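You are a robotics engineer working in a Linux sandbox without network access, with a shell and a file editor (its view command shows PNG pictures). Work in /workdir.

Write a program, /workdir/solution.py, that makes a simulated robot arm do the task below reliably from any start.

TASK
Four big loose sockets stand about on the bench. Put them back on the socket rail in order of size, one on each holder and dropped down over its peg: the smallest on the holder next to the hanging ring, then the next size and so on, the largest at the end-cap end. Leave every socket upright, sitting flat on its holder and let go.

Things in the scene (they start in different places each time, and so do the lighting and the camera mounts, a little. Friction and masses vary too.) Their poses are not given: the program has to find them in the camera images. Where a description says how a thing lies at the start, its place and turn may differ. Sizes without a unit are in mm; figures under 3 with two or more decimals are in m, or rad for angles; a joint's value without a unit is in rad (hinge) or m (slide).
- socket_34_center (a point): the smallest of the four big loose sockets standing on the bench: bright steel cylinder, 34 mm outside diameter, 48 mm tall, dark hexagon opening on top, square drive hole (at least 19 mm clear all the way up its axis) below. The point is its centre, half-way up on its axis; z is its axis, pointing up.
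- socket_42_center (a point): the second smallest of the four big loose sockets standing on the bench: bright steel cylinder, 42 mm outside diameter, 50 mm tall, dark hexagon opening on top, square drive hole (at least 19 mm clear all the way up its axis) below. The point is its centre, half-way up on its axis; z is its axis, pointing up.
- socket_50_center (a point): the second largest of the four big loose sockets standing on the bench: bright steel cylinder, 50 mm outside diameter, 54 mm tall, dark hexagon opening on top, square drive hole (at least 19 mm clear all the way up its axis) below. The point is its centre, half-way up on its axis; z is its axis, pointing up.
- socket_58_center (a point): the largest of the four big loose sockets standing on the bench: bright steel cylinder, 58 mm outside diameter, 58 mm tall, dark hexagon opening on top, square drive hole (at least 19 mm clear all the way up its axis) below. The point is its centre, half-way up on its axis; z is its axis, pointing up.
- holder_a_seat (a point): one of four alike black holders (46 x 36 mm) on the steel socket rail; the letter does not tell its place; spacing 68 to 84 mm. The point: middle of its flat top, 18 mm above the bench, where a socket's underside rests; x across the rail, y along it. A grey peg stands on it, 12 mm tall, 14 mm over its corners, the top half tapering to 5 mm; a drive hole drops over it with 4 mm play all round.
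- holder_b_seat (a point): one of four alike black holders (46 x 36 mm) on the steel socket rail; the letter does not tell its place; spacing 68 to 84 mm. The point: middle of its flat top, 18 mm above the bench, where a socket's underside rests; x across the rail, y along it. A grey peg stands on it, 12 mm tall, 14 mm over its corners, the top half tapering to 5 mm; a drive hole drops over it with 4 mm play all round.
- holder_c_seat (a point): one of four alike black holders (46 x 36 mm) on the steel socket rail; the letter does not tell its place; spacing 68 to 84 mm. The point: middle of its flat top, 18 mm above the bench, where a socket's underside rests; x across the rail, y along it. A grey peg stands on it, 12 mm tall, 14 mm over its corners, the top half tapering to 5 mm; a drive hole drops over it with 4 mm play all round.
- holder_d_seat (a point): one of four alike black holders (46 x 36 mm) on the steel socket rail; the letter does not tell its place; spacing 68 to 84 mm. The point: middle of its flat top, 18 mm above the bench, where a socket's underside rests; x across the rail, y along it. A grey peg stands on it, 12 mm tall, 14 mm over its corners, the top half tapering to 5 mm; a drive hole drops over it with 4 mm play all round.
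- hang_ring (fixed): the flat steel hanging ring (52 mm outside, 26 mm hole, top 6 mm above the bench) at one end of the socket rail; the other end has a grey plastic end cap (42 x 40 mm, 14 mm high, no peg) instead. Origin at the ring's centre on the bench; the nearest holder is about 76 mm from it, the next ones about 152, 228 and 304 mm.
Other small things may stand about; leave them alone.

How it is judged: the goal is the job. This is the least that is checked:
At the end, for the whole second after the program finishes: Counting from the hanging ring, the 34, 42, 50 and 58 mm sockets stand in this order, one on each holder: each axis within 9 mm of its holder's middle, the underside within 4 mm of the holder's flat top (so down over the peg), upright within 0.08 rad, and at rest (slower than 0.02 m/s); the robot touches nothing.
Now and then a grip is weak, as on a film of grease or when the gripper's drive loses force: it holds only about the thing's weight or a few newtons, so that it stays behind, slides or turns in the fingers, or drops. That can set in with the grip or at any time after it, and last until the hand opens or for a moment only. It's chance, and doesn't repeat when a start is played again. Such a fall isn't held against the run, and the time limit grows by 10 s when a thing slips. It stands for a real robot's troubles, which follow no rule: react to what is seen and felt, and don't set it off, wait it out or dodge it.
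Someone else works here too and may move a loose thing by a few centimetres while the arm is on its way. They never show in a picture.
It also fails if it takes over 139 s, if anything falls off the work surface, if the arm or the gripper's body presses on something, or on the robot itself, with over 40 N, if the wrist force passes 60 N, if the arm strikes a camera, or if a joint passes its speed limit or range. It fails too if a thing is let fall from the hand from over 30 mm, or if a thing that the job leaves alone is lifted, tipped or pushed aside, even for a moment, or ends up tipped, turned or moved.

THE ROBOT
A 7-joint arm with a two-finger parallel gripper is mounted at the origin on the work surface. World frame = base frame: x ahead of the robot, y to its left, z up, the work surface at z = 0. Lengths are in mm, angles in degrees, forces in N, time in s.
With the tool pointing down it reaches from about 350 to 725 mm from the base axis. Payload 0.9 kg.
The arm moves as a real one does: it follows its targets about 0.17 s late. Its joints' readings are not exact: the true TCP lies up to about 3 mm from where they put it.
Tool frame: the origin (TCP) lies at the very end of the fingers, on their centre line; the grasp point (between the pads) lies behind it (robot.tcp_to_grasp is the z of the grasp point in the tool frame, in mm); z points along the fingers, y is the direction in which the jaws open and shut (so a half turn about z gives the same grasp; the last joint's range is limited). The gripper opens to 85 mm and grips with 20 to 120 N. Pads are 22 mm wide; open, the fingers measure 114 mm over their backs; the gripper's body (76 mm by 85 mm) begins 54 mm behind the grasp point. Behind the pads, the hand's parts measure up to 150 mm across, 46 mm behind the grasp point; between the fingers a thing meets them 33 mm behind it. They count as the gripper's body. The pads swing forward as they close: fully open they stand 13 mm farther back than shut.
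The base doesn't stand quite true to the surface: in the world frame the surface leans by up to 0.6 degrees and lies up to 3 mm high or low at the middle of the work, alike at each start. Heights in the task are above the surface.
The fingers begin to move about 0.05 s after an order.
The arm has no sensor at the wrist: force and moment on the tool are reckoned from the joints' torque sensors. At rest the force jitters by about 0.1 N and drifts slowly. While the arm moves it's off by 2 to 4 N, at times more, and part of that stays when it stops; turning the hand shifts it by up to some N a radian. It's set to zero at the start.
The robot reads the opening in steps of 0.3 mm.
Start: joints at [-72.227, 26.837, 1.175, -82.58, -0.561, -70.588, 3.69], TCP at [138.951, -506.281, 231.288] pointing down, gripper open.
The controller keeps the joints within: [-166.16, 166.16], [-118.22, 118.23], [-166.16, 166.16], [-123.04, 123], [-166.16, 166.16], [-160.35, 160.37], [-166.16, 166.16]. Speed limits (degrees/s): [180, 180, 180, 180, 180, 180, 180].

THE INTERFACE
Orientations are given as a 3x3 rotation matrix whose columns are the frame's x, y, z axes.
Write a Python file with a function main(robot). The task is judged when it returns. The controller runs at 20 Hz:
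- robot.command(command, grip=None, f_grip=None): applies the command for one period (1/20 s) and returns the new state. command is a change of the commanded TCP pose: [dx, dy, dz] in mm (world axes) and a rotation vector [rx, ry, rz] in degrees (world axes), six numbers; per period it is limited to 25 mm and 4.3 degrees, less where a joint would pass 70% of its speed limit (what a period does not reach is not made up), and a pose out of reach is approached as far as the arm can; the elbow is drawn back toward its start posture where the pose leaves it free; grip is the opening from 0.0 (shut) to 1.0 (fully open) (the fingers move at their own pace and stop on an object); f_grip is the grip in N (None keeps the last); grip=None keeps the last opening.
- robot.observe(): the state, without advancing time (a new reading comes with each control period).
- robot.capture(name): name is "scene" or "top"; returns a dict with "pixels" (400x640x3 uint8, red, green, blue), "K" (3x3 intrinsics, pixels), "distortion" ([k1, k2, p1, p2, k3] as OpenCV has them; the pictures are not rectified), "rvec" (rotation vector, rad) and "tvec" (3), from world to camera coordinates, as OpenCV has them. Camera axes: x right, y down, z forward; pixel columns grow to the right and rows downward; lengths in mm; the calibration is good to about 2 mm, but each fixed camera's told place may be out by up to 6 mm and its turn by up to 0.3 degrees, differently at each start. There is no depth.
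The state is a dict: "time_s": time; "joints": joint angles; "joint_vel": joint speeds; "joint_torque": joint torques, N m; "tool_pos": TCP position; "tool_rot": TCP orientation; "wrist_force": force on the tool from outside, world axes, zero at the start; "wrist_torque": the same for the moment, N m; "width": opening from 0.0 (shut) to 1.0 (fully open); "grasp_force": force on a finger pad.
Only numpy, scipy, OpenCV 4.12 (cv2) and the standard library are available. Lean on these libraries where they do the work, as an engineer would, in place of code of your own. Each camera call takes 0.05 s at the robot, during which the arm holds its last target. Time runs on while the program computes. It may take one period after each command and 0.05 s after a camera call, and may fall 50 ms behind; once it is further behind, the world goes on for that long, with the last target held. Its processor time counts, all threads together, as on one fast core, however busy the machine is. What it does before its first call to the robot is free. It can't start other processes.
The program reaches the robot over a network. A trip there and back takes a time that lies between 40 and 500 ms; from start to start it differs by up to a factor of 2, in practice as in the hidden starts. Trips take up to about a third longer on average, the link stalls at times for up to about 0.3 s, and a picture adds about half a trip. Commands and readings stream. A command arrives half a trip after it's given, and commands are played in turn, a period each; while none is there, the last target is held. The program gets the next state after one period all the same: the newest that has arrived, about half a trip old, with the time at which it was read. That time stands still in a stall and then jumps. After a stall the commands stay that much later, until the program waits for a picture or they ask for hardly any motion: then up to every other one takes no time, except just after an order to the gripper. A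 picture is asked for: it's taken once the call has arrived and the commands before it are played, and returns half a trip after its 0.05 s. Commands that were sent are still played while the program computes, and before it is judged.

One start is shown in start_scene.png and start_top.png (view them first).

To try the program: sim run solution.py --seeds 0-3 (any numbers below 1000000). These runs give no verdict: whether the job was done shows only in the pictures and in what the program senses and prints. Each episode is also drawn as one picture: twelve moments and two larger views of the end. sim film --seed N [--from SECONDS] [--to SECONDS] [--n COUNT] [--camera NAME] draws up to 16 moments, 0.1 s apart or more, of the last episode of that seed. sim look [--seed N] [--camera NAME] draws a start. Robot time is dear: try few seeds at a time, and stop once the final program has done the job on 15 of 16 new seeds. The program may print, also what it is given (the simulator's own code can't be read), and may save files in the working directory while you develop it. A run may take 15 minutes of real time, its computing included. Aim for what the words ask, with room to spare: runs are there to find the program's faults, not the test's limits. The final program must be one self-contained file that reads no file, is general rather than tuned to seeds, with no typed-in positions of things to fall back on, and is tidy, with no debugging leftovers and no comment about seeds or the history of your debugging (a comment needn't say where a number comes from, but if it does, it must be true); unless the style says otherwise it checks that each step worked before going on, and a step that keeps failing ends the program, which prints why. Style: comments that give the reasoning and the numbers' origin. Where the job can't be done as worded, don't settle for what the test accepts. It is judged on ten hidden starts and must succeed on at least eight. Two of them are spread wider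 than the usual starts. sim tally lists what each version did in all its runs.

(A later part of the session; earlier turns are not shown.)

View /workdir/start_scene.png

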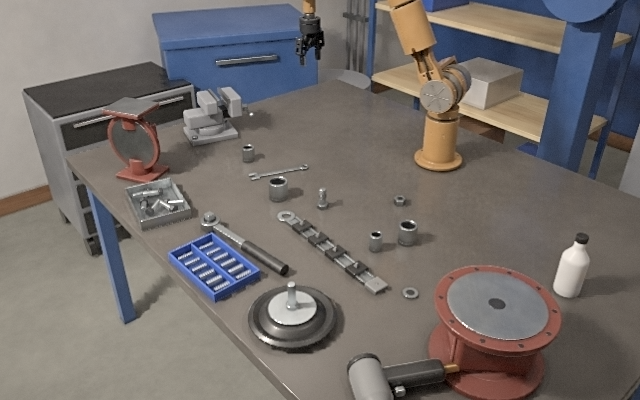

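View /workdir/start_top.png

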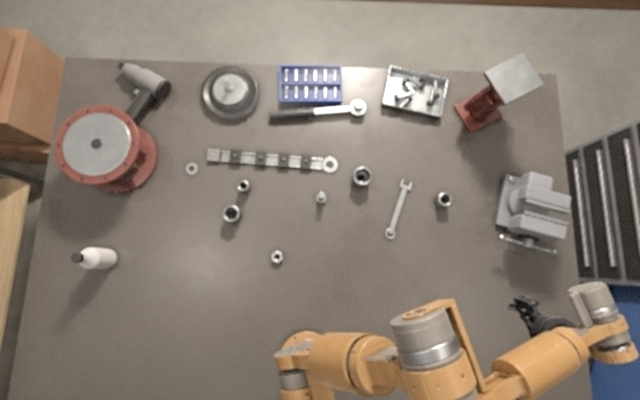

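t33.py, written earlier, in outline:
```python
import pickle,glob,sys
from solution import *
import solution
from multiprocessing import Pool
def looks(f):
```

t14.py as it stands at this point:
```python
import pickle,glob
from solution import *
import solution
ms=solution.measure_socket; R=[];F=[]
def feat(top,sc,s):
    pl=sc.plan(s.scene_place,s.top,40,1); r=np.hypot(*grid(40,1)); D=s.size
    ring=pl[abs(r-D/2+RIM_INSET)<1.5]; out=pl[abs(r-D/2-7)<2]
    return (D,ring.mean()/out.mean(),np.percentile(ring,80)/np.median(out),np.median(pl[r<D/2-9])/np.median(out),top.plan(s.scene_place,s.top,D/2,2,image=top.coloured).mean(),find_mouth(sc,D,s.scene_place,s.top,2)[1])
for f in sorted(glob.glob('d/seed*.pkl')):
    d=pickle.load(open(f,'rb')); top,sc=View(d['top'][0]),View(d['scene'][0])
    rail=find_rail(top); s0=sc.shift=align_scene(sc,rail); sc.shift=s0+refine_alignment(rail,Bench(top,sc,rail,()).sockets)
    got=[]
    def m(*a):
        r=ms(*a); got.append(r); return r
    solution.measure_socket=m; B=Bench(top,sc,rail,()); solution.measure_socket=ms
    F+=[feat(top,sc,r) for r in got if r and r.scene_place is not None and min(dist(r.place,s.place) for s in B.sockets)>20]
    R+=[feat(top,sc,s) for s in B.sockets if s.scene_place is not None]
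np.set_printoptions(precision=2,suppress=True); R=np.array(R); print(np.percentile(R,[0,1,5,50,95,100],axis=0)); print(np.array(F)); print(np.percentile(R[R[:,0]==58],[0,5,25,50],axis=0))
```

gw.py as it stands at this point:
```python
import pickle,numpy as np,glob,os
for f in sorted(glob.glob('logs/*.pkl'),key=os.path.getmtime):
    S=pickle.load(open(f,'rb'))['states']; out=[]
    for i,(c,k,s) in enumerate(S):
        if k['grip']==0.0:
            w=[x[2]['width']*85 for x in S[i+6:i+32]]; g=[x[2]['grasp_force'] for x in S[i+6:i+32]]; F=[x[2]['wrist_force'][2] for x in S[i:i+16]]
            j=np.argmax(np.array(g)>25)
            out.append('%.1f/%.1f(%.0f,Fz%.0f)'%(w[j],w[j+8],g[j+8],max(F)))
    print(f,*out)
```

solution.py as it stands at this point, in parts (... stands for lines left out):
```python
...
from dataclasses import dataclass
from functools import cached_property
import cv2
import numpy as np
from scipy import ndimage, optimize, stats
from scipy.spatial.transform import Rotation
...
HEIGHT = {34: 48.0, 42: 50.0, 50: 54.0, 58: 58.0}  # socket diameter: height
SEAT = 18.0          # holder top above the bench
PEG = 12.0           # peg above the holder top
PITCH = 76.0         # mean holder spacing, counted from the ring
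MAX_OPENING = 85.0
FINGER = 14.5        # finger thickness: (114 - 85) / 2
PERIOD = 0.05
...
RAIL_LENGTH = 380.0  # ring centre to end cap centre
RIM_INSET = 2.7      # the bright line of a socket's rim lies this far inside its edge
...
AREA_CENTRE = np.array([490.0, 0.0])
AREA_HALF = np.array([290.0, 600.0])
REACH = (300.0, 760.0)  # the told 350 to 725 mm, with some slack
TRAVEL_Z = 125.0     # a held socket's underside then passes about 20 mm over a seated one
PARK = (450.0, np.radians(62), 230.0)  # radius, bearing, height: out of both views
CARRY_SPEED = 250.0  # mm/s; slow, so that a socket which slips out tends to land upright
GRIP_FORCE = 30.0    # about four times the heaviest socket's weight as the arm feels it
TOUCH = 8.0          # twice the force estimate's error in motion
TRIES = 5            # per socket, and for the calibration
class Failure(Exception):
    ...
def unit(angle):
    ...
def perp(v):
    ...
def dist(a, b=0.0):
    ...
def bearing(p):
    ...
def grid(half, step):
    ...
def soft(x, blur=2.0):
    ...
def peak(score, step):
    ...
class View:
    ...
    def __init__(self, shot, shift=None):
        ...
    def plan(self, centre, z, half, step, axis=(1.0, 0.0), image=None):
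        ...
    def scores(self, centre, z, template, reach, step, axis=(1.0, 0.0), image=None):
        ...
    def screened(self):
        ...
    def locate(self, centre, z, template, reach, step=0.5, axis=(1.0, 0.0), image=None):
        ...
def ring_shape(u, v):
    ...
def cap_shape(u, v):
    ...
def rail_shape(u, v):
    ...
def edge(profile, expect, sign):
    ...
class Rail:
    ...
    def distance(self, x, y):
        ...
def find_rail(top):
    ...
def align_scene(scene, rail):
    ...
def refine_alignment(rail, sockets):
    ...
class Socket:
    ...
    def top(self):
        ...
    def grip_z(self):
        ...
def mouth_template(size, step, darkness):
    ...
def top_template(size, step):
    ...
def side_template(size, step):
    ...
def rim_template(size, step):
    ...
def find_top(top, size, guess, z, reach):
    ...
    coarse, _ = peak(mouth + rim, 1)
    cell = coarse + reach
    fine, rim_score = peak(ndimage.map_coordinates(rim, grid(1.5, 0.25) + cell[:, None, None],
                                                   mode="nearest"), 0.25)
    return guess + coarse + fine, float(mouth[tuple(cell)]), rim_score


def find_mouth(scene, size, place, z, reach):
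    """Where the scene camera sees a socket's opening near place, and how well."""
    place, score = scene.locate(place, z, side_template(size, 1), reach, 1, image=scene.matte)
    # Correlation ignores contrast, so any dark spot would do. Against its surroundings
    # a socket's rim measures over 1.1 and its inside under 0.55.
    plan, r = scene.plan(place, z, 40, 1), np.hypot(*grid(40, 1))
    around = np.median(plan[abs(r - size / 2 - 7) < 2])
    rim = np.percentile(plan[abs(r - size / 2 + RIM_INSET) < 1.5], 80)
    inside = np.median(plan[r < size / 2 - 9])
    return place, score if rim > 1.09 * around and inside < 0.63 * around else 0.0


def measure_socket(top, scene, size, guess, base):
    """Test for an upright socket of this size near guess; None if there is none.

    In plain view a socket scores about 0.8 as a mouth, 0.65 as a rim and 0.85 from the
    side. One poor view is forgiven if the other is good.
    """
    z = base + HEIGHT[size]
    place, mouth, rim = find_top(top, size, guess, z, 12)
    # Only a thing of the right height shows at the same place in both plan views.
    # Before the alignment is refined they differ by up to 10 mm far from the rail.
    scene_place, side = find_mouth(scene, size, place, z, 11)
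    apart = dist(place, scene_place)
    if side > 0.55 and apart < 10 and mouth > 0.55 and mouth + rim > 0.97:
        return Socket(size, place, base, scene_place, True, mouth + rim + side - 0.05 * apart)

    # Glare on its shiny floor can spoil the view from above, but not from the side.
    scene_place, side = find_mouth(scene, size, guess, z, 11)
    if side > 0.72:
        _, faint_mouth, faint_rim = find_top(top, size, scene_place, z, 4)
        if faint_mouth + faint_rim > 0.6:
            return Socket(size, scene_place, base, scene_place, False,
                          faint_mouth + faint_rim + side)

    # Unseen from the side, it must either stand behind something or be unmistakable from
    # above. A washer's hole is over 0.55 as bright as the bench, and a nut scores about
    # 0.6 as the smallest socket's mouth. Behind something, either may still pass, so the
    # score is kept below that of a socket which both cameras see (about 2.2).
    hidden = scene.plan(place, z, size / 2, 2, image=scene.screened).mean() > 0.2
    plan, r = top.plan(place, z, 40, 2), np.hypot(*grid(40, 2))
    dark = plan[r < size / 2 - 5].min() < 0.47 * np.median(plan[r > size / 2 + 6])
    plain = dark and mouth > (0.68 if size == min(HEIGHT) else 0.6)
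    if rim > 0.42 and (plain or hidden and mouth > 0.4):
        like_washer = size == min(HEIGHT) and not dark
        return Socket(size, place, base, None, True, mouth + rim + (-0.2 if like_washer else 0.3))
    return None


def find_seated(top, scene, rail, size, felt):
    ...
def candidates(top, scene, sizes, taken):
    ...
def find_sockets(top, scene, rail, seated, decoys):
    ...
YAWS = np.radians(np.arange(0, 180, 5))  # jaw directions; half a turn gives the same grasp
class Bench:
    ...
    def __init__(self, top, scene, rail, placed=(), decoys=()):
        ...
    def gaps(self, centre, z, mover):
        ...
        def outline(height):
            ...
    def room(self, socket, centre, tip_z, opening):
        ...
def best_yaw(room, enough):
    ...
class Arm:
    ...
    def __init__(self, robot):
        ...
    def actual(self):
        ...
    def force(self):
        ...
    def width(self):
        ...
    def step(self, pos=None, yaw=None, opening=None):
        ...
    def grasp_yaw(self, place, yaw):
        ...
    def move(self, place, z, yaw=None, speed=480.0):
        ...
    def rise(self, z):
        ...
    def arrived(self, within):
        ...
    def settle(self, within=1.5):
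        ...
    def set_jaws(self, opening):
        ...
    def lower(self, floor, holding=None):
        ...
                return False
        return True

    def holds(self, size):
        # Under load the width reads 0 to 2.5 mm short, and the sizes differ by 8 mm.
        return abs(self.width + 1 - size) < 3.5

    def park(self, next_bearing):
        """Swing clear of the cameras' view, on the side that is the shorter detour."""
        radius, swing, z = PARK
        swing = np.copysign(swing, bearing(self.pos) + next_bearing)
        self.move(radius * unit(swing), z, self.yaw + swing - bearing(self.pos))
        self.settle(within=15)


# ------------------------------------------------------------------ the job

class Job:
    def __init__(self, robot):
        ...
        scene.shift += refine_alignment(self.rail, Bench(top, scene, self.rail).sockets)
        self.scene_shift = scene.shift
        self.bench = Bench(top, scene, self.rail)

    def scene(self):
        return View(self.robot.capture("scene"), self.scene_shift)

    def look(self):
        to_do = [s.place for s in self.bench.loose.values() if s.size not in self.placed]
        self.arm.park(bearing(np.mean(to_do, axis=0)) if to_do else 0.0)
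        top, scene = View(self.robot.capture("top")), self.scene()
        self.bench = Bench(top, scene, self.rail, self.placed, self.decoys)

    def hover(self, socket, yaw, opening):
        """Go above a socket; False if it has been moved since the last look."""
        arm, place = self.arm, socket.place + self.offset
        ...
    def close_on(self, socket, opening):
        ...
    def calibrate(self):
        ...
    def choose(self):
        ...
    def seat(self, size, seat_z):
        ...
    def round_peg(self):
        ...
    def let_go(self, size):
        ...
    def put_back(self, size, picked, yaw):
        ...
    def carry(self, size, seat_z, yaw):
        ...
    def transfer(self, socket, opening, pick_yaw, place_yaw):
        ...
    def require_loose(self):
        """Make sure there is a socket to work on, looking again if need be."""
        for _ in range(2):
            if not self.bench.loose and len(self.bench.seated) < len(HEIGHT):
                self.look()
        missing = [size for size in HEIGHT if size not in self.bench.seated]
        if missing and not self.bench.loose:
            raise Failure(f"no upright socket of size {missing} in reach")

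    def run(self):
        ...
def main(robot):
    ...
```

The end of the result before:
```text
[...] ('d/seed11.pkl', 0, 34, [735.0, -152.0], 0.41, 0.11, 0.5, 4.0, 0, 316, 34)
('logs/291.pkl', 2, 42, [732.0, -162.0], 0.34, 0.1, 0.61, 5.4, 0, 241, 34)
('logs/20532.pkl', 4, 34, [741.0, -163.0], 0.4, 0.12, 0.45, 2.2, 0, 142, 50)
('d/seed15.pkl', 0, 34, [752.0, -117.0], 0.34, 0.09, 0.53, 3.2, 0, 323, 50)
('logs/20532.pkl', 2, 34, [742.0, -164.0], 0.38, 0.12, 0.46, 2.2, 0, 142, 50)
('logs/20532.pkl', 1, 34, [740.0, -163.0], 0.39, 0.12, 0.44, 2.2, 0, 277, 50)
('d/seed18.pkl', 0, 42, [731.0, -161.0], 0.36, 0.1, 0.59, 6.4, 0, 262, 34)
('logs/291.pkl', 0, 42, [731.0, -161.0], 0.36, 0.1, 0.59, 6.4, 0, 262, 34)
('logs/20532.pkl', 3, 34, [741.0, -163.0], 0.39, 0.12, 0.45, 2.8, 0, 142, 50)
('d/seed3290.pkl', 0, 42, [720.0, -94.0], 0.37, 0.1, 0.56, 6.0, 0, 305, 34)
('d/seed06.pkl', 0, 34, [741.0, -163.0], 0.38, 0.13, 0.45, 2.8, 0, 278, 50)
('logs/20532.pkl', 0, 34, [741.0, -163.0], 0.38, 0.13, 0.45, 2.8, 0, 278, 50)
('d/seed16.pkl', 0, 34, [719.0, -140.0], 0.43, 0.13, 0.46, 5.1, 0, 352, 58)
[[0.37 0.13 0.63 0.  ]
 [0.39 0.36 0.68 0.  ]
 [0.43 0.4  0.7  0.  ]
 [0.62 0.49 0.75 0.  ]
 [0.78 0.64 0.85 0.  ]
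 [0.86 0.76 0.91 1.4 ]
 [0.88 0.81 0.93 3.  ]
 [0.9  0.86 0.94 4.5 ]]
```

```bash
cd /workdir && cp solution.py sol_prev3.py && python3 - <<'E'
s=open('solution.py').read()
def rep(a,b):
    global s
    assert s.count(a)==1,(a,s.count(a)); s=s.replace(a,b)
rep("""    # Glare on its shiny floor can spoil the view from above, but not from the side.
    scene_place, side = find_mouth(scene, size, guess, z, 11)
    if side > 0.72:
        _, faint_mouth, faint_rim = find_top(top, size, scene_place, z, 4)
        if faint_mouth + faint_rim > 0.6:
""","""    # Glare can spoil the view from above: on the socket's shiny floor it hides the dark
    # opening, on the bench it outshines the rim. Then a faint sign is enough, provided
    # it lies just where the scene camera sees the opening.
    scene_place, side = find_mouth(scene, size, guess, z, 11)
    if side > 0.55:
        _, faint_mouth, faint_rim = find_top(top, size, scene_place, z, 4)
        if faint_mouth > 0.5 or side > 0.72 and faint_mouth + faint_rim > 0.6:
""")
rep('''    def park(self, next_bearing):
        """Swing clear of the cameras' view, on the side that is the shorter detour."""
        radius, swing, z = PARK
        swing = np.copysign(swing, bearing(self.pos) + next_bearing)
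''','''    def park(self, side):
        """Swing clear of the cameras' view, to the left if side is positive."""
        radius, swing, z = PARK
        swing = np.copysign(swing, side)
''')
rep('''    def look(self):
        to_do = [s.place for s in self.bench.loose.values() if s.size not in self.placed]
        self.arm.park(bearing(np.mean(to_do, axis=0)) if to_do else 0.0)
''','''    def look(self, other_side=False):
        """Park on the side that is the shorter detour, or on the other, and look."""
        to_do = [s.place for s in self.bench.loose.values() if s.size not in self.placed]
        side = bearing(self.arm.pos) + (bearing(np.mean(to_do, axis=0)) if to_do else 0.0)
        self.arm.park(-side if other_side else side)
''')
rep('''            if not self.bench.loose and len(self.bench.seated) < len(HEIGHT):
                self.look()
''','''            if not self.bench.loose and len(self.bench.seated) < len(HEIGHT):
                self.look(other_side=True)  # the arm's place alters shadows and glints
''')
open('solution.py','w').write(s)
E
awk 'length>100' solution.py; (OMP_NUM_THREADS=1 python3 t13.py > a.out &  OMP_NUM_THREADS=1 python3 t32.py > b.out; wait); cat a.out b.out
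```

```text
d/seed00.pkl [] [(34, [544.0, 448.0], 1.8, True, False)] 4
d/seed1005.pkl [] [(58, [598.0, 374.0], 1.65, False, True)] 4
d/seed1006.pkl [] [(58, [447.0, -342.0], 1.84, False, True)] 4
d/seed103.pkl [] [(34, [437.0, -256.0], 1.52, True, False)] 4
d/seed113.pkl [] [(34, [555.0, 427.0], 1.76, True, False)] 4
d/seed119.pkl [] [(42, [476.0, 459.0], 1.7, True, False)] 4
  margin d/seed2003.pkl 58 -0.1596924066543579
d/seed2003.pkl [] [(58, [450.0, 451.0], 1.42, True, False)] 4
d/seed3072.pkl [] [(50, [506.0, 468.0], 1.5, True, False)] 4
d/seed3076.pkl [] [(58, [434.0, 256.0], 1.82, False, True)] 4
d/seed3230.pkl [] [(58, [500.0, 438.0], 1.77, True, True)] 4
d/seed3233.pkl [] [(58, [526.0, 449.0], 1.34, True, False)] 4
d/seed3259.pkl [] [(42, [516.0, 456.0], 1.52, True, False)] 4
leave-one-out scene place error [1.1 2.4 4.3 7.7] time 0.6475602374987656
logs/1079.pkl 0+4 0+4 1+3 2+2 3+1 4+0
logs/11251.pkl 0+4 0+4 0+4 1+3 1+3 1+3 2+2 3+1 4+0
logs/11567.pkl 0+4 0+4 1+3 2+2 2+2 3+1 4+0
logs/1433.pkl 0+4 0+4 1+3 2+2 3+1 4+0
logs/19356.pkl 0+4 0+4 0+4 0+4 0+3 0+2 1+1 2+0 2+0 2+0
logs/20532.pkl 0+4 0+4 1+3 2+2 3+1 4+0
logs/23625.pkl 0+4 0+4 1+3 2+2 2+2 3+1 3+1 4+0
logs/2691.pkl 0+4 0+4 1+3 2+2 3+1 4+0
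logs/28013.pkl 0+4 0+4 0+4 0+4 1+3 2+2 2+2 3+1 4+0
logs/28047.pkl 0+4[(34, [549.0, 407.0], 1.36)] 0+4[(34, [549.0, 407.0], 1.3)] 1+3[(34, [549.0, 407.0], 1.28)] 1+3[(34, [549.0, 407.0], 1.27)]
logs/291.pkl 0+4 0+4 0+4 1+3 2+2 3+1 4+0
logs/39640.pkl 0+4 0+4 1+3 2+2 3+1 4+0
logs/44833.pkl 0+4 0+4 1+3 2+2 3+1 4+0
logs/46138.pkl 0+4 0+4 1+3 1+3 2+2 3+1 4+0
h/p5011.pkl [] [(34, [467.0, -373.0], 1.51, False, True)] 4
h/seed6010.pkl [] [(58, [539.0, 42.0], 1.9, False, True)] 4
h/seed6014.pkl [] [(42, [560.0, 440.0], 1.61, True, False)] 4
h/seed6022.pkl [] [(34, [586.0, 319.0], 1.48, False, True)] 4
h/seed6031.pkl [] [(42, [496.0, 454.0], 1.74, True, False)] 4
h/seed6045.pkl [] [(58, [495.0, -156.0], 1.98, False, True), (42, [552.0, 401.0], 2.01, False, True)] 4
```

```bash
cd /workdir && sim run solution.py --seeds 5011 2>&1 | tail -14; sim run solution.py --seeds 7000-7003 2>&1 | grep -v drawn | tail -60
```

```text
seed 5011: ran (94.4 s, 5.09 s of it while the program computed)
  peaks (forces smoothed over 0.04 s; joint_speed as a share of its limit): {'wrist_N': 29.11, 'joint_speed': 0.34}
  printed:
    camera offset [-1.2  1.7] mm
    41 s, seated: 42 (2.3 mm off)
    58 s, seated: 42 (2.5 mm off), 50 (1.7 mm off)
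    76 s, seated: 34 (2.3 mm off), 42 (2.3 mm off), 50 (1.8 mm off)
    93 s, seated: 34 (2.4 mm off), 42 (2.3 mm off), 50 (1.9 mm off), 58 (3.0 mm off)
    done: all four sockets are seen seated in order
seed 5011 drawn, picture: /workdir/pics/film_205_5011.png
1 run
seed 7000: ran (86.53 s, 2.22 s of it while the program computed)
  peaks (forces smoothed over 0.04 s; joint_speed as a share of its limit): {'wrist_N': 29.52, 'joint_speed': 0.53}
  printed:
    camera offset [-2.1 -3.7] mm
    33 s, seated: 58 (2.2 mm off)
    51 s, seated: 50 (1.8 mm off), 58 (2.3 mm off)
    67 s, seated: 34 (1.3 mm off), 50 (1.8 mm off), 58 (2.3 mm off)
    85 s, seated: 34 (1.3 mm off), 42 (3.6 mm off), 50 (1.8 mm off), 58 (2.2 mm off)
    done: all four sockets are seen seated in order
seed 7001: ran (97.41 s, 2.95 s of it while the program computed)
  peaks (forces smoothed over 0.04 s; joint_speed as a share of its limit): {'wrist_N': 21.49, 'joint_speed': 0.34}
  printed:
    camera offset [-1.   2.9] mm
    37 s, seated: 34 (0.9 mm off)
    54 s, seated: 34 (0.9 mm off), 58 (2.2 mm off)
    70 s, seated: 34 (1.1 mm off), 42 (2.1 mm off), 58 (2.0 mm off)
    88 s, seated: 34 (0.9 mm off), 42 (2.0 mm off), 50 (1.5 mm off)
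    stopped: no upright socket of size [58] in reach
seed 7002: ran (91.94 s, 3.98 s of it while the program computed)
  peaks (forces smoothed over 0.04 s; joint_speed as a share of its limit): {'wrist_N': 21.22, 'joint_speed': 0.33}
  printed:
    camera offset [6.3 1.8] mm
    35 s, seated: 42 (1.8 mm off)
    55 s, seated: 42 (1.8 mm off), 50 (2.9 mm off)
    72 s, seated: 42 (1.8 mm off), 50 (2.9 mm off), 58 (1.3 mm off)
    90 s, seated: 34 (4.9 mm off), 42 (1.9 mm off), 50 (2.9 mm off), 58 (1.6 mm off)
    done: all four sockets are seen seated in order
seed 7003: ran (91.25 s, 3.12 s of it while the program computed)
  peaks (forces smoothed over 0.04 s; joint_speed as a share of its limit): {'wrist_N': 21.62, 'joint_speed': 0.34}
  printed:
    camera offset [2.7 3.2] mm
    40 s, seated: 58 (1.6 mm off)
    58 s, seated: 34 (2.0 mm off), 58 (1.8 mm off)
    73 s, seated: 34 (2.0 mm off), 50 (2.3 mm off), 58 (1.7 mm off)
    90 s, seated: 34 (2.0 mm off), 42 (2.0 mm off), 50 (2.5 mm off), 58 (1.6 mm off)
    done: all four sockets are seen seated in order
4 run
```

```bash
cd /workdir && cp $(ls -t pics/film_*_7001.png | head -1) o.png
```

View /workdir/o.png

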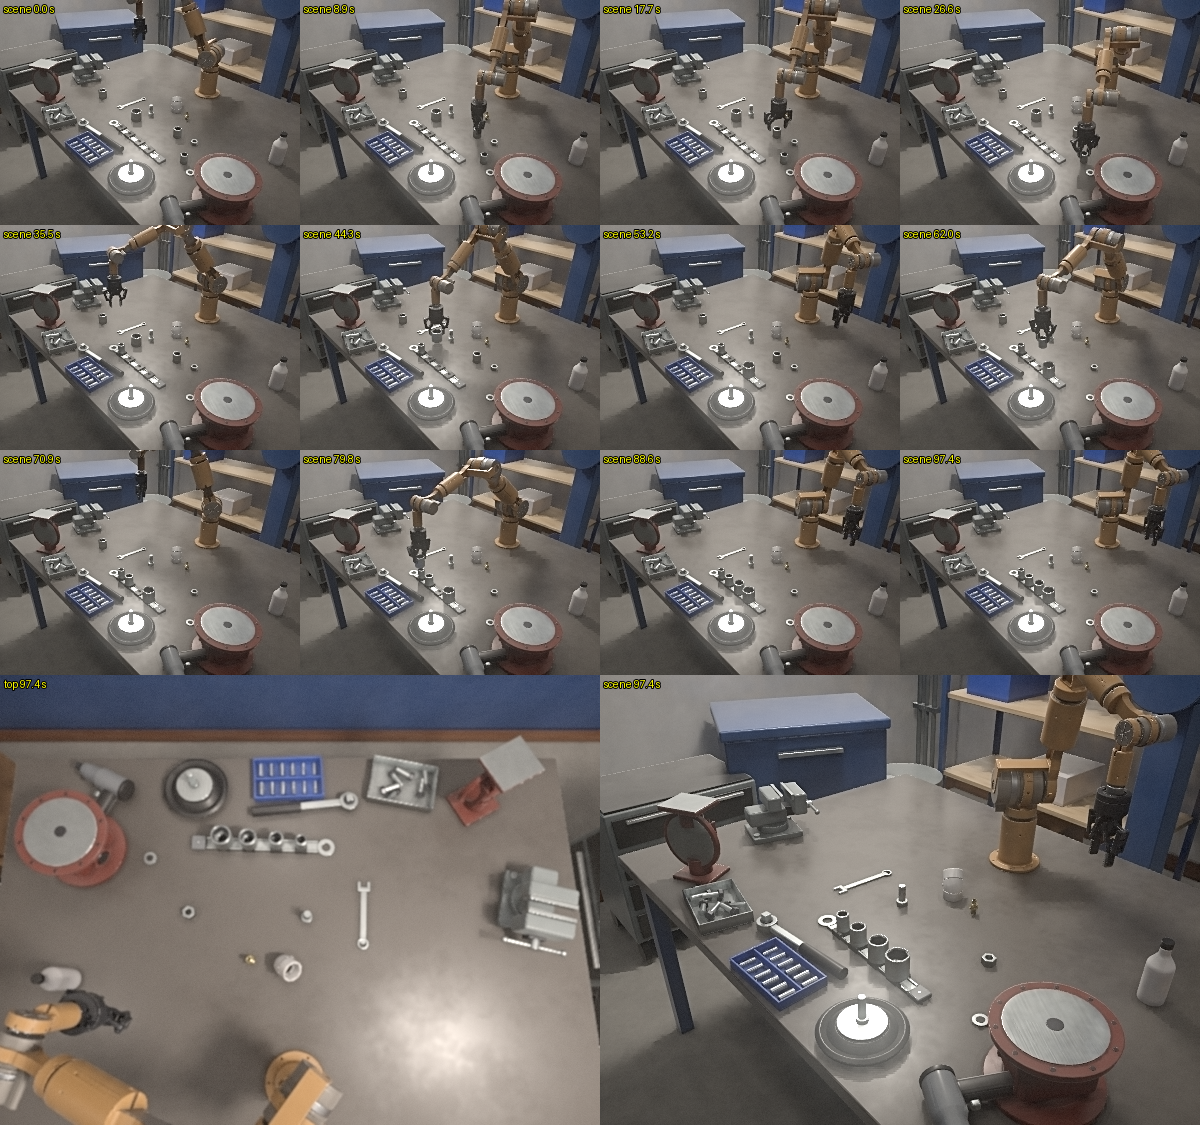

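```bash
cd /workdir && cat solution.py wrap.txt > dev.py && sim run dev.py --seeds 7001 2>&1 | tail -22; python3 - <<'E'
import pickle,numpy as np
R=pickle.load(open('R.pkl','rb'))
e=[r for r in R if r[8]==1 and r[9]>14]
print(len(e)); 
for r in sorted(e,key=lambda r:-r[5])[:6]: print(r)
for r in sorted(e,key=lambda r:-r[4]-r[5])[:6]: print(r)
t=np.array([r[4:7] for r in R if r[8]==1 and r[9]<4 and r[2]==r[10]]); print(len(t),np.percentile(t,[0,5,50],axis=0))
E
```

```text
        self.require_loose()
        ~~~~~~~~~~~~~~~~~~^^
      File "/workdir/dev.py", line 909, in require_loose
        self.look(other_side=True)  # the arm's place alters shadows and glints
        ~~~~~~~~~^^^^^^^^^^^^^^^^^
    TypeError: main.<locals>.look() got an unexpected keyword argument 'other_side'
    camera offset [-1.   3.1] mm
      seat 34 True dz 2.5 shift [0. 0.] maxside 3.6 maxz 15.6 q7 -81
      seated 34 off [-0.5  1. ] scene [0. 1.] 2.07
    36 s, seated: 34 (1.1 mm off)
      seat 58 True dz -0.7 shift [0. 0.] maxside 4.3 maxz 18.6 q7 -32
      seated 58 off [ 1.5 -1. ] scene [0. 1.] 1.98
    53 s, seated: 34 (1.1 mm off), 58 (1.8 mm off)
      seat 42 True dz 1.9 shift [0. 0.] maxside 3.9 maxz 21.4 q7 9
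      seated 42 off [ 1.5 -1.2] scene [0. 1.] 2.12
    70 s, seated: 34 (1.1 mm off), 42 (2.0 mm off), 58 (2.2 mm off)
      seat 50 True dz -2.8 shift [0. 0.] maxside 2.7 maxz 14.9 q7 97
      seated 50 off [ 0.  -1.5] scene [0. 1.] 2.00
    87 s, seated: 34 (1.2 mm off), 42 (2.0 mm off), 50 (1.5 mm off)
    log 11515
seed 7001 drawn, picture: /workdir/pics/film_210_7001.png
1 run
867
('h/seed6061.pkl', 0, 58, [675.0, 35.0], 0.28, 0.14, 0.0, 15.6, 1, 192, 50)
('d/seed127.pkl', 0, 50, [602.0, -15.0], 0.47, 0.13, 0.0, 2.2, 1, 134, 58)
('h/seed6011.pkl', 0, 50, [593.0, 39.0], 0.39, 0.13, 0.0, 11.2, 1, 76, 58)
('h/seed6013.pkl', 0, 50, [635.0, 30.0], 0.35, 0.13, 0.0, 11.2, 1, 158, 58)
('h/seed6052.pkl', 0, 50, [580.0, 133.0], 0.36, 0.13, 0.0, 13.6, 1, 123, 34)
('h/seed6059.pkl', 0, 34, [610.0, -2.0], 0.23, 0.13, 0.0, 8.6, 1, 160, 58)
('d/seed127.pkl', 0, 50, [602.0, -15.0], 0.47, 0.13, 0.0, 2.2, 1, 134, 58)
('d/seed114.pkl', 0, 58, [588.0, -13.0], 0.44, 0.11, 0.0, 11.7, 1, 126, 34)
('d/seed3233.pkl', 0, 50, [671.0, 131.0], 0.44, 0.11, 0.0, 11.0, 1, 177, 34)
('d/seed112.pkl', 0, 50, [634.0, 45.0], 0.43, 0.11, 0.0, 15.6, 1, 223, 50)
('logs/46138.pkl', 2, 42, [659.0, -74.0], 0.46, 0.08, 0.0, 12.5, 1, 63, 50)
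('d/seed131.pkl', 0, 50, [639.0, 8.0], 0.45, 0.08, 0.0, 11.2, 1, 237, 34)
141 [[0.54 0.33 0.76]
 [0.65 0.43 0.81]
 [0.78 0.57 0.86]]
```

```bash
cd /workdir && sed -i 's/def look(self):/def look(self, **k):/; s/_look(self)/_look(self, **k)/; s/for k, s in self.bench.seated.items():/for k, s in self.bench.seated.items():/' wrap.txt && cat > t34.py <<'E'
import pickle,sys
from solution import *
np.set_printoptions(precision=1,suppress=True,linewidth=200)
sh=pickle.load(open('logs/11515.pkl','rb'))['shots']; rail=None; ims=[]
for k,(n,t,r) in enumerate(sh):
    if n!='top': continue
    top,sc=View(r),View(sh[k+1][2])
    if rail is None: rail=find_rail(top); sc.shift=align_scene(sc,rail); shift=sc.shift+refine_alignment(rail,Bench(top,sc,rail,()).sockets)
    sc.shift=shift
    for size in HEIGHT:
        z=SEAT+HEIGHT[size]; p,mo,ri=find_top(top,size,rail.holders[size],z,12)
        raw=sc.locate(p,z,side_template(size,1),11,1,image=sc.matte)
        plan, rr = sc.plan(raw[0], z, 40, 1), np.hypot(*grid(40, 1))
        around = np.median(plan[abs(rr - size / 2 - 7) < 2]); rim = np.percentile(plan[abs(rr - size / 2 + RIM_INSET) < 1.5], 80); inside = np.median(plan[rr < size / 2 - 9])
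        if ri>.25: print('%.0f'%t,size,'mouth %.2f rim %.2f raw %.2f rimb %.2f in %.2f apart %.1f'%(mo,ri,raw[1],rim/around,inside/around,dist(p,raw[0])))
E
python3 t34.py
cat > t35.py <<'E'
import pickle,glob
from solution import *
from t33 import looks
from multiprocessing import Pool
def do(f):
    out=[];rail=None
    for j,(a,b) in enumerate(looks(f)):
        top,sc=View(a),View(b)
        if rail is None: rail=find_rail(top); sc.shift=align_scene(sc,rail); shift=sc.shift+refine_alignment(rail,Bench(top,sc,rail).sockets)
        sc.shift=shift; B=Bench(top,sc,rail)
        for p,size,base in [(p,s,SEAT if rail.distance(*p)<22 else 0.) for p in candidates(top,sc,list(HEIGHT),[rail.ring]) for s in HEIGHT]:
            z=base+HEIGHT[size]; q,mo,ri=find_top(top,size,p,z,12)
            raw=sc.locate(q,z,side_template(size,1),11,1,image=sc.matte)
            plan, rr = sc.plan(raw[0], z, 40, 1), np.hypot(*grid(40, 1))
            around = np.median(plan[abs(rr - size / 2 - 7) < 2]); rim = np.percentile(plan[abs(rr - size / 2 + RIM_INSET) < 1.5], 80); inside = np.median(plan[rr < size / 2 - 9])
            near=min(B.sockets,key=lambda s:dist(s.place,q))
            out.append((f,j,size,q.round().tolist(),round(mo,2),round(ri,2),round(raw[1],2),round(float(rim/around),2),round(float(inside/around),2),round(dist(q,raw[0]),1),round(dist(near.place,q)),near.size))
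    return out
if __name__=='__main__':
    F=sorted(glob.glob('d/seed*.pkl')+glob.glob('h/*.pkl')+glob.glob('logs/*.pkl'))
    R=sum(Pool(4).map(do,F),[]); pickle.dump(R,open('R2.pkl','wb'))
    print('true, low rim brightness')
    for r in sorted([r for r in R if r[10]<4 and r[2]==r[11] and r[6]>.55],key=lambda r:r[7])[:12]: print(r)
    print('true, high inside')
    for r in sorted([r for r in R if r[10]<4 and r[2]==r[11] and r[6]>.55],key=lambda r:-r[8])[:5]: print(r)
    print('false passing path 1 without gates')
    for r in [r for r in R if r[10]>14 and r[6]>.55 and r[9]<10 and r[4]>.5 and r[4]+r[5]>.85]: print(r)
E
OMP_NUM_THREADS=1 python3 t35.py
```

```text
36 34 mouth 0.78 rim 0.49 raw 0.85 rimb 1.57 in 0.32 apart 1.0
53 34 mouth 0.78 rim 0.49 raw 0.85 rimb 1.50 in 0.30 apart 1.0
53 58 mouth 0.60 rim 0.61 raw 0.82 rimb 1.40 in 0.49 apart 1.0
70 34 mouth 0.78 rim 0.49 raw 0.85 rimb 1.55 in 0.29 apart 1.0
70 42 mouth 0.79 rim 0.61 raw 0.77 rimb 1.77 in 0.43 apart 1.0
70 58 mouth 0.61 rim 0.61 raw 0.82 rimb 1.43 in 0.48 apart 1.0
87 34 mouth 0.78 rim 0.49 raw 0.84 rimb 1.50 in 0.30 apart 1.0
87 42 mouth 0.79 rim 0.63 raw 0.76 rimb 1.68 in 0.39 apart 1.0
87 50 mouth 0.63 rim 0.64 raw 0.77 rimb 1.42 in 0.40 apart 1.0
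87 58 mouth 0.59 rim 0.64 raw 0.74 rimb 2.13 in 0.68 apart 1.0
true, low rim brightness
('d/seed103.pkl', 0, 34, [437.0, -256.0], 0.74, 0.49, 0.8, 1.09, 0.12, 1.0, 0, 34)
('d/seed103.pkl', 0, 34, [437.0, -256.0], 0.74, 0.49, 0.8, 1.09, 0.12, 1.0, 0, 34)
('d/seed129.pkl', 0, 34, [462.0, -10.0], 0.74, 0.54, 0.66, 1.14, 0.04, 1.0, 0, 34)
('h/seed6032.pkl', 0, 34, [426.0, 4.0], 0.85, 0.68, 0.79, 1.14, 0.17, 0.0, 0, 34)
('h/seed6032.pkl', 0, 34, [426.0, 4.0], 0.85, 0.68, 0.79, 1.14, 0.17, 0.0, 0, 34)
('d/seed3230.pkl', 0, 58, [500.0, 438.0], 0.57, 0.64, 0.66, 1.17, 0.23, 2.0, 0, 58)
('d/seed3230.pkl', 0, 58, [500.0, 438.0], 0.57, 0.64, 0.66, 1.17, 0.23, 2.0, 0, 58)
('d/seed131.pkl', 0, 42, [398.0, 301.0], 0.81, 0.69, 0.8, 1.19, 0.0, 0.0, 0, 42)
('d/seed131.pkl', 0, 42, [398.0, 301.0], 0.81, 0.69, 0.8, 1.19, 0.0, 0.0, 0, 42)
('h/seed6019.pkl', 0, 58, [446.0, -319.0], 0.61, 0.65, 0.8, 1.19, 0.2, 1.0, 0, 58)
('h/seed6019.pkl', 0, 58, [446.0, -319.0], 0.61, 0.65, 0.8, 1.19, 0.2, 1.0, 0, 58)
('h/seed6048.pkl', 0, 50, [451.0, 402.0], 0.78, 0.7, 0.78, 1.19, 0.08, 0.0, 0, 50)
true, high inside
('d/seed3072.pkl', 0, 34, [500.0, -392.0], 0.81, 0.6, 0.69, 1.46, 0.58, 0.0, 0, 34)
('d/seed3072.pkl', 0, 34, [500.0, -392.0], 0.81, 0.6, 0.69, 1.46, 0.58, 0.0, 0, 34)
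('d/seed130.pkl', 0, 58, [414.0, 382.0], 0.69, 0.64, 0.88, 1.69, 0.54, 1.0, 0, 58)
('d/seed130.pkl', 0, 58, [414.0, 382.0], 0.69, 0.64, 0.88, 1.69, 0.54, 1.0, 0, 58)
('h/seed6053.pkl', 0, 50, [551.0, 301.0], 0.85, 0.81, 0.86, 2.03, 0.53, 1.0, 0, 50)
false passing path 1 without gates
('logs/11515.pkl', 5, 58, [674.0, 199.0], 0.59, 0.64, 0.74, 2.12, 0.68, 1.0, 75, 50)
```

```bash
cd /workdir && python3 - <<'E'
s=open('solution.py').read()
def rep(a,b):
    global s
    assert s.count(a)==1,(a,s.count(a)); s=s.replace(a,b)
rep('''def find_mouth(scene, size, place, z, reach):
    """Where the scene camera sees a socket's opening near place, and how well."""
    place, score = scene.locate(place, z, side_template(size, 1), reach, 1, image=scene.matte)
    # Correlation ignores contrast, so any dark spot would do. Against its surroundings
    # a socket's rim measures over 1.1 and its inside under 0.55.
''','''def match_mouth(scene, size, place, z, reach):
    """Where the scene camera sees the shape of a socket's opening near place, and how well."""
    return scene.locate(place, z, side_template(size, 1), reach, 1, image=scene.matte)


def find_mouth(scene, size, place, z, reach):
    """Like match_mouth but stricter, for when the scene camera is the main witness."""
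    place, score = match_mouth(scene, size, place, z, reach)
    # Correlation ignores contrast, so any dark spot would do. Against its surroundings
    # a socket's rim mostly measures over 1.1 and its inside under 0.55.
''')
rep("scene_place, side = find_mouth(scene, size, place, z, 11)","scene_place, side = match_mouth(scene, size, place, z, 11)")
open('solution.py','w').write(s)
E
awk 'length>100' solution.py; (OMP_NUM_THREADS=1 python3 t13.py > a2.out &  OMP_NUM_THREADS=1 python3 t32.py > b2.out; wait); diff a.out a2.out; diff b.out b2.out; python3 - <<'E'
import pickle
R=pickle.load(open('R2.pkl','rb'))
print('closest false')
for r in sorted([r for r in R if r[10]>14 and r[9]<10 and r[4]>.5 and r[4]+r[5]>.85],key=lambda r:-r[6])[:8]: print(r)
E
```

```text
4d3
< d/seed103.pkl [] [(34, [437.0, -256.0], 1.52, True, False)] 4
14c13
< leave-one-out scene place error [1.1 2.4 4.3 7.7] time 0.6475602374987656
---
> leave-one-out scene place error [1.1 2.4 4.3 7.7] time 0.6385897384600693
16a16
> logs/11515.pkl 0+4 0+4 1+3 2+2 3+1 3+1
closest false
('logs/11515.pkl', 5, 58, [674.0, 199.0], 0.59, 0.64, 0.74, 2.12, 0.68, 1.0, 75, 50)
('logs/11515.pkl', 5, 42, [666.0, 194.0], 0.55, 0.33, 0.41, 1.2, 0.46, 7.8, 69, 50)
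('logs/11515.pkl', 5, 42, [666.0, 194.0], 0.55, 0.33, 0.41, 1.2, 0.46, 7.8, 69, 50)
('d/seed102.pkl', 0, 34, [567.0, 393.0], 0.65, 0.81, 0.37, 1.0, 0.97, 8.9, 226, 42)
('h/seed6046.pkl', 0, 34, [590.0, 348.0], 0.81, 0.87, 0.36, 1.29, 0.54, 2.8, 194, 42)
('h/seed6057.pkl', 0, 34, [624.0, 320.0], 0.59, 0.87, 0.34, 1.01, 0.97, 8.5, 85, 50)
('logs/44833.pkl', 4, 50, [297.0, 110.0], 0.66, 0.26, 0.34, 1.01, 0.99, 5.7, 340, 58)
('d/seed124.pkl', 0, 34, [640.0, 348.0], 0.59, 0.87, 0.33, 0.92, 0.66, 9.8, 68, 58)
```

```bash
cd /workdir && cat >> t34.py <<'E'
B=Bench(top,sc,rail,set(HEIGHT)); print(list(B.seated),list(B.loose))
E
python3 t34.py | tail -1; sim run solution.py --seeds 8000-8003 2>&1 | grep -v drawn | tail -60
```

```text
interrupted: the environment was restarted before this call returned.
```

Call bash:
```json
{"restart": true}
```

```bash
cd /workdir; md5sum solution.py sol_prev*.py; grep -c match_mouth solution.py; python3 -c "import ast;ast.parse(open('solution.py').read());print('parses')"; ls -lt --time-style=full-iso pics | head -12; timeout 40 sim tally 2>&1 | tail -60 | cut -c1-330
```

```text
11e2f739f026e79957fad35198ad3bc7  solution.py
9e1ac47bb0377949a298220640f841ba  sol_prev.py
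7e61cae64693ff0a7fa0f6411330e8c4  sol_prev2.py
567bd8b37c3edc6fe88e8535bb70cf1d  sol_prev3.py
4
parses
total 116236
-rw-r--r-- 1 agent agent 1947402 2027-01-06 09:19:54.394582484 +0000 film_210_7001.png
-rw-r--r-- 1 agent agent 1903889 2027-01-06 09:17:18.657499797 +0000 film_209_7003.png
-rw-r--r-- 1 agent agent 1951204 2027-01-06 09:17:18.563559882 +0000 film_209_7002.png
-rw-r--r-- 1 agent agent 1911844 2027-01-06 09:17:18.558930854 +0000 film_209_7001.png
-rw-r--r-- 1 agent agent 1984930 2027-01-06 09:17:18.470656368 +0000 film_209_7000.png
-rw-r--r-- 1 agent agent 1990607 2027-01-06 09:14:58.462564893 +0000 film_205_5011.png
-rw-r--r-- 1 agent agent 1674686 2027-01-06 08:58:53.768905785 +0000 film_140_5011.png
-rw-r--r-- 1 agent agent 1973581 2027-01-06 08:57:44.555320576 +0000 film_138_5011.png
-rw-r--r-- 1 agent agent 1994612 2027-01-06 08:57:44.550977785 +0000 film_138_5010.png
-rw-r--r-- 1 agent agent 1929874 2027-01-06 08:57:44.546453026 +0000 film_138_5009.png
-rw-r--r-- 1 agent agent 2027006 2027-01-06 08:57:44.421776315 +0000 film_138_5008.png
versions 1-6: 99 runs
version 7, dev.py: 1 runs, on seeds 9; peak wrist force 28 N, highest fall 61 mm, largest shift of a thing to be left alone 0 mm
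version 8, dev.py: 1 runs, on seeds 18; peak wrist force 22 N, highest fall 0 mm, largest shift of a thing to be left alone 0 mm
version 9, solution.py: 8 runs, on seeds 1000-1007; peak wrist force 30 N, highest fall 0 mm, largest shift of a thing to be left alone 0 mm
version 10, dev.py: 2 runs, on seeds 1005-1006; peak wrist force 24 N, highest fall 14 mm, largest shift of a thing to be left alone 0 mm
version 11, solution.py: 8 runs, on seeds 2000-2007; peak wrist force 29 N, highest fall 0 mm, largest shift of a thing to be left alone 0 mm
version 12, solution.py: 6 runs, on seeds 2003,2006,4000-4003; peak wrist force 28 N, highest fall 0 mm, largest shift of a thing to be left alone 0 mm
version 13, dev.py: 1 runs, on seeds 4000; peak wrist force 25 N, highest fall 0 mm, largest shift of a thing to be left alone 0 mm
version 14, solution.py: 13 runs, on seeds 4000,5000-5011; peak wrist force 32 N, highest fall 0 mm, largest shift of a thing to be left alone 0 mm
version 15, cap2.py: 1 runs, on seeds 5011; peak wrist force 0 N, highest fall 0 mm, largest shift of a thing to be left alone 0 mm
version 16, cap.py: 64 runs, on seeds 6000-6063; peak wrist force 0 N, highest fall 0 mm, largest shift of a thing to be left alone 0 mm
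version 17, solution.py: 5 runs, on seeds 5011,7000-7003; peak wrist force 30 N, highest fall 0 mm, largest shift of a thing to be left alone 0 mm
version 18, dev.py: 1 runs, on seeds 7001; peak wrist force 22 N, highest fall 0 mm, largest shift of a thing to be left alone 0 mm
The program as it stands hasn't run.
```

```bash
cd /workdir && pgrep -af "sim run" | grep -v pgrep; timeout 340 sim run solution.py --seeds 8000-8007 > v1.out 2>&1; grep -v -e drawn -e 'printed:' v1.out | awk '/ s, seated/{l=$0;next} /done:|stopped:/{print l} {print}' | cut -c1-200
```

```text
seed 8000: ran (87.0 s, 2.12 s of it while the program computed)
  peaks (forces smoothed over 0.04 s; joint_speed as a share of its limit): {'wrist_N': 21.42, 'joint_speed': 0.34}
    camera offset [4.  7.1] mm
    85 s, seated: 34 (1.5 mm off), 42 (1.8 mm off), 50 (2.0 mm off), 58 (1.4 mm off)
    done: all four sockets are seen seated in order
seed 8001: ran (91.37 s, 2.3 s of it while the program computed)
  peaks (forces smoothed over 0.04 s; joint_speed as a share of its limit): {'wrist_N': 19.83, 'joint_speed': 0.33}
    camera offset [0.7 3.2] mm
    90 s, seated: 34 (0.2 mm off), 42 (0.9 mm off), 50 (2.4 mm off), 58 (2.3 mm off)
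    done: all four sockets are seen seated in order
seed 8002: ran (94.77 s, 2.33 s of it while the program computed)
  peaks (forces smoothed over 0.04 s; joint_speed as a share of its limit): {'wrist_N': 26.87, 'joint_speed': 0.49}; upsets: ['socket_34 was moved 22 mm at 3.4 s']
    camera offset [-4.3  7.6] mm
    93 s, seated: 34 (2.9 mm off), 42 (3.6 mm off), 50 (2.8 mm off), 58 (3.5 mm off)
    done: all four sockets are seen seated in order
seed 8003: ran (90.28 s, 3.21 s of it while the program computed)
  peaks (forces smoothed over 0.04 s; joint_speed as a share of its limit): {'wrist_N': 19.59, 'joint_speed': 0.57}; upsets: ['socket_34 was moved 32 mm at 20.7 s']
    camera offset [1.1 4.6] mm
    socket 34 is not where it was; looking again
    88 s, seated: 34 (1.3 mm off), 42 (1.3 mm off), 50 (1.5 mm off), 58 (1.8 mm off)
    done: all four sockets are seen seated in order
seed 8004: ran (95.0 s, 3.82 s of it while the program computed)
  peaks (forces smoothed over 0.04 s; joint_speed as a share of its limit): {'wrist_N': 19.75, 'joint_speed': 0.34}
    camera offset [-2.1 -6. ] mm
    93 s, seated: 34 (2.0 mm off), 42 (2.1 mm off), 50 (2.7 mm off), 58 (2.5 mm off)
    done: all four sockets are seen seated in order
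seed 8005: ran (123.32 s, 3.6 s of it while the program computed)
  peaks (forces smoothed over 0.04 s; joint_speed as a share of its limit): {'wrist_N': 29.43, 'joint_speed': 0.44}
    camera offset [-2.6 -0.2] mm
    socket 50 slipped out of the fingers
    socket 50 slipped out of the fingers
    122 s, seated: 34 (2.4 mm off), 42 (3.2 mm off), 50 (2.7 mm off), 58 (2.5 mm off)
    done: all four sockets are seen seated in order
seed 8006: ran (89.72 s, 4.62 s of it while the program computed)
  peaks (forces smoothed over 0.04 s; joint_speed as a share of its limit): {'wrist_N': 25.45, 'joint_speed': 0.42}
    camera offset [3.5 3.4] mm
    88 s, seated: 34 (0.8 mm off), 42 (1.2 mm off), 50 (2.1 mm off), 58 (1.5 mm off)
    done: all four sockets are seen seated in order
seed 8007: ran (88.66 s, 5.02 s of it while the program computed)
  peaks (forces smoothed over 0.04 s; joint_speed as a share of its limit): {'wrist_N': 20.54, 'joint_speed': 0.37}
    camera offset [-1.  1.] mm
    87 s, seated: 34 (3.2 mm off), 42 (2.1 mm off), 50 (3.7 mm off), 58 (3.5 mm off)
    done: all four sockets are seen seated in order
```

```bash
cd /workdir && timeout 400 sim run solution.py --seeds 8008-8015 > v2.out 2>&1; grep -v -e drawn -e 'printed:' v2.out | awk '/ s, seated/{l=$0;next} /done:|stopped:/{print l} {print}' | cut -c1-200; timeout 15 sim tally | tail -2; md5sum solution.py; timeout 20 python3 - <<'E'
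import cv2,glob,numpy as np
T=[]
for s in range(8000,8016):
    f=glob.glob(f'pics/film_*_{s}.png')
    t=cv2.resize(cv2.imread(f[-1])[840:1060,770:1070],None,fx=1.3,fy=1.3) if f else np.zeros((286,390,3),np.uint8)
    cv2.putText(t,str(s),(3,16),0,.6,(0,255,255),2); T.append(t)
cv2.imwrite('o.png',np.vstack([np.hstack(T[i:i+4]) for i in range(0,16,4)]))
E
```

View /workdir/o.png

```text
seed 8008: ran (90.47 s, 4.45 s of it while the program computed)
  peaks (forces smoothed over 0.04 s; joint_speed as a share of its limit): {'wrist_N': 23.76, 'joint_speed': 0.49}
    camera offset [-1.4 -1.5] mm
    89 s, seated: 34 (0.9 mm off), 42 (1.2 mm off), 50 (2.8 mm off), 58 (2.4 mm off)
    done: all four sockets are seen seated in order
seed 8009: ran (92.37 s, 2.88 s of it while the program computed)
  peaks (forces smoothed over 0.04 s; joint_speed as a share of its limit): {'wrist_N': 28.47, 'joint_speed': 0.36}
    camera offset [ 3.  -3.1] mm
    91 s, seated: 34 (2.2 mm off), 42 (2.1 mm off), 50 (1.1 mm off), 58 (1.6 mm off)
    done: all four sockets are seen seated in order
seed 8010: ran (103.94 s, 4.87 s of it while the program computed)
  peaks (forces smoothed over 0.04 s; joint_speed as a share of its limit): {'wrist_N': 23.21, 'joint_speed': 0.57}
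    camera offset [0.4 0.5] mm
    socket 58 slipped out of the fingers
    102 s, seated: 34 (3.2 mm off), 42 (3.5 mm off), 50 (1.8 mm off), 58 (1.5 mm off)
    done: all four sockets are seen seated in order
seed 8011: ran (96.5 s, 5.33 s of it while the program computed)
  peaks (forces smoothed over 0.04 s; joint_speed as a share of its limit): {'wrist_N': 22.84, 'joint_speed': 0.56}
    camera offset [0.7 1.5] mm
    socket 34 slipped out of the fingers
    95 s, seated: 34 (4.0 mm off), 42 (1.8 mm off), 50 (0.8 mm off), 58 (0.4 mm off)
    done: all four sockets are seen seated in order
seed 8012: ran (85.78 s, 2.07 s of it while the program computed)
  peaks (forces smoothed over 0.04 s; joint_speed as a share of its limit): {'wrist_N': 20.11, 'joint_speed': 0.34}; upsets: ['socket_34 was moved 20 mm at 2.7 s']
    camera offset [2.  5.4] mm
    84 s, seated: 34 (1.1 mm off), 42 (0.5 mm off), 50 (1.3 mm off), 58 (0.9 mm off)
    done: all four sockets are seen seated in order
seed 8013: ran (96.58 s, 4.0 s of it while the program computed)
  peaks (forces smoothed over 0.04 s; joint_speed as a share of its limit): {'wrist_N': 21.23, 'joint_speed': 0.44}
    camera offset [-2.  -1.8] mm
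    95 s, seated: 34 (0.5 mm off), 42 (1.2 mm off), 50 (0.7 mm off), 58 (2.3 mm off)
    done: all four sockets are seen seated in order
seed 8014: ran (98.63 s, 4.08 s of it while the program computed)
  peaks (forces smoothed over 0.04 s; joint_speed as a share of its limit): {'wrist_N': 19.09, 'joint_speed': 0.52}; upsets: ['socket_34 was moved 24 mm at 23.1 s']
    camera offset [-1.9  0.4] mm
    socket 34 is not where it was; looking again
    97 s, seated: 34 (2.7 mm off), 42 (0.6 mm off), 50 (2.6 mm off), 58 (2.9 mm off)
    done: all four sockets are seen seated in order
seed 8015: ran (85.06 s, 1.56 s of it while the program computed)
  peaks (forces smoothed over 0.04 s; joint_speed as a share of its limit): {'wrist_N': 30.24, 'joint_speed': 0.56}
    camera offset [ 1.  -0.9] mm
    83 s, seated: 34 (1.3 mm off), 42 (4.1 mm off), 50 (1.3 mm off), 58 (2.3 mm off)
    done: all four sockets are seen seated in order
8 run
version 18, dev.py: 1 runs, on seeds 7001; peak wrist force 22 N, highest fall 0 mm, largest shift of a thing to be left alone 0 mm
version 19, solution.py as it stands: 16 runs, on seeds 8000-8015; peak wrist force 30 N, highest fall 0 mm, largest shift of a thing to be left alone 0 mm
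11e2f739f026e79957fad35198ad3bc7  solution.py
```

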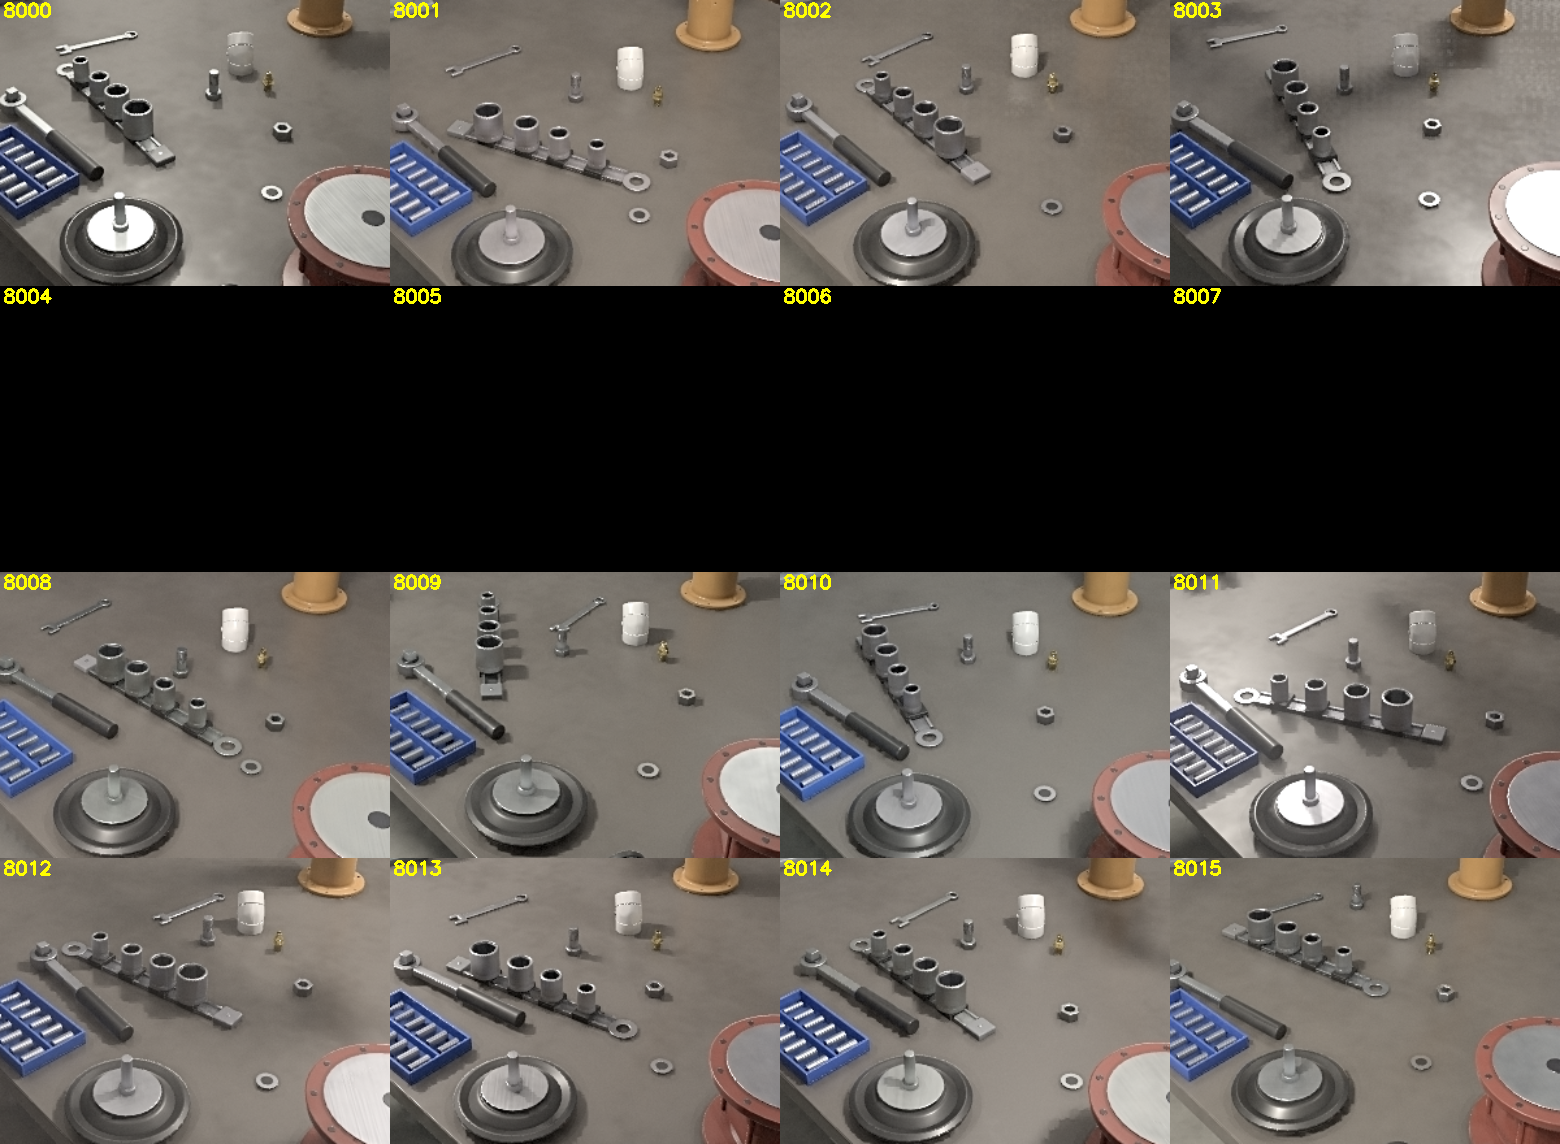

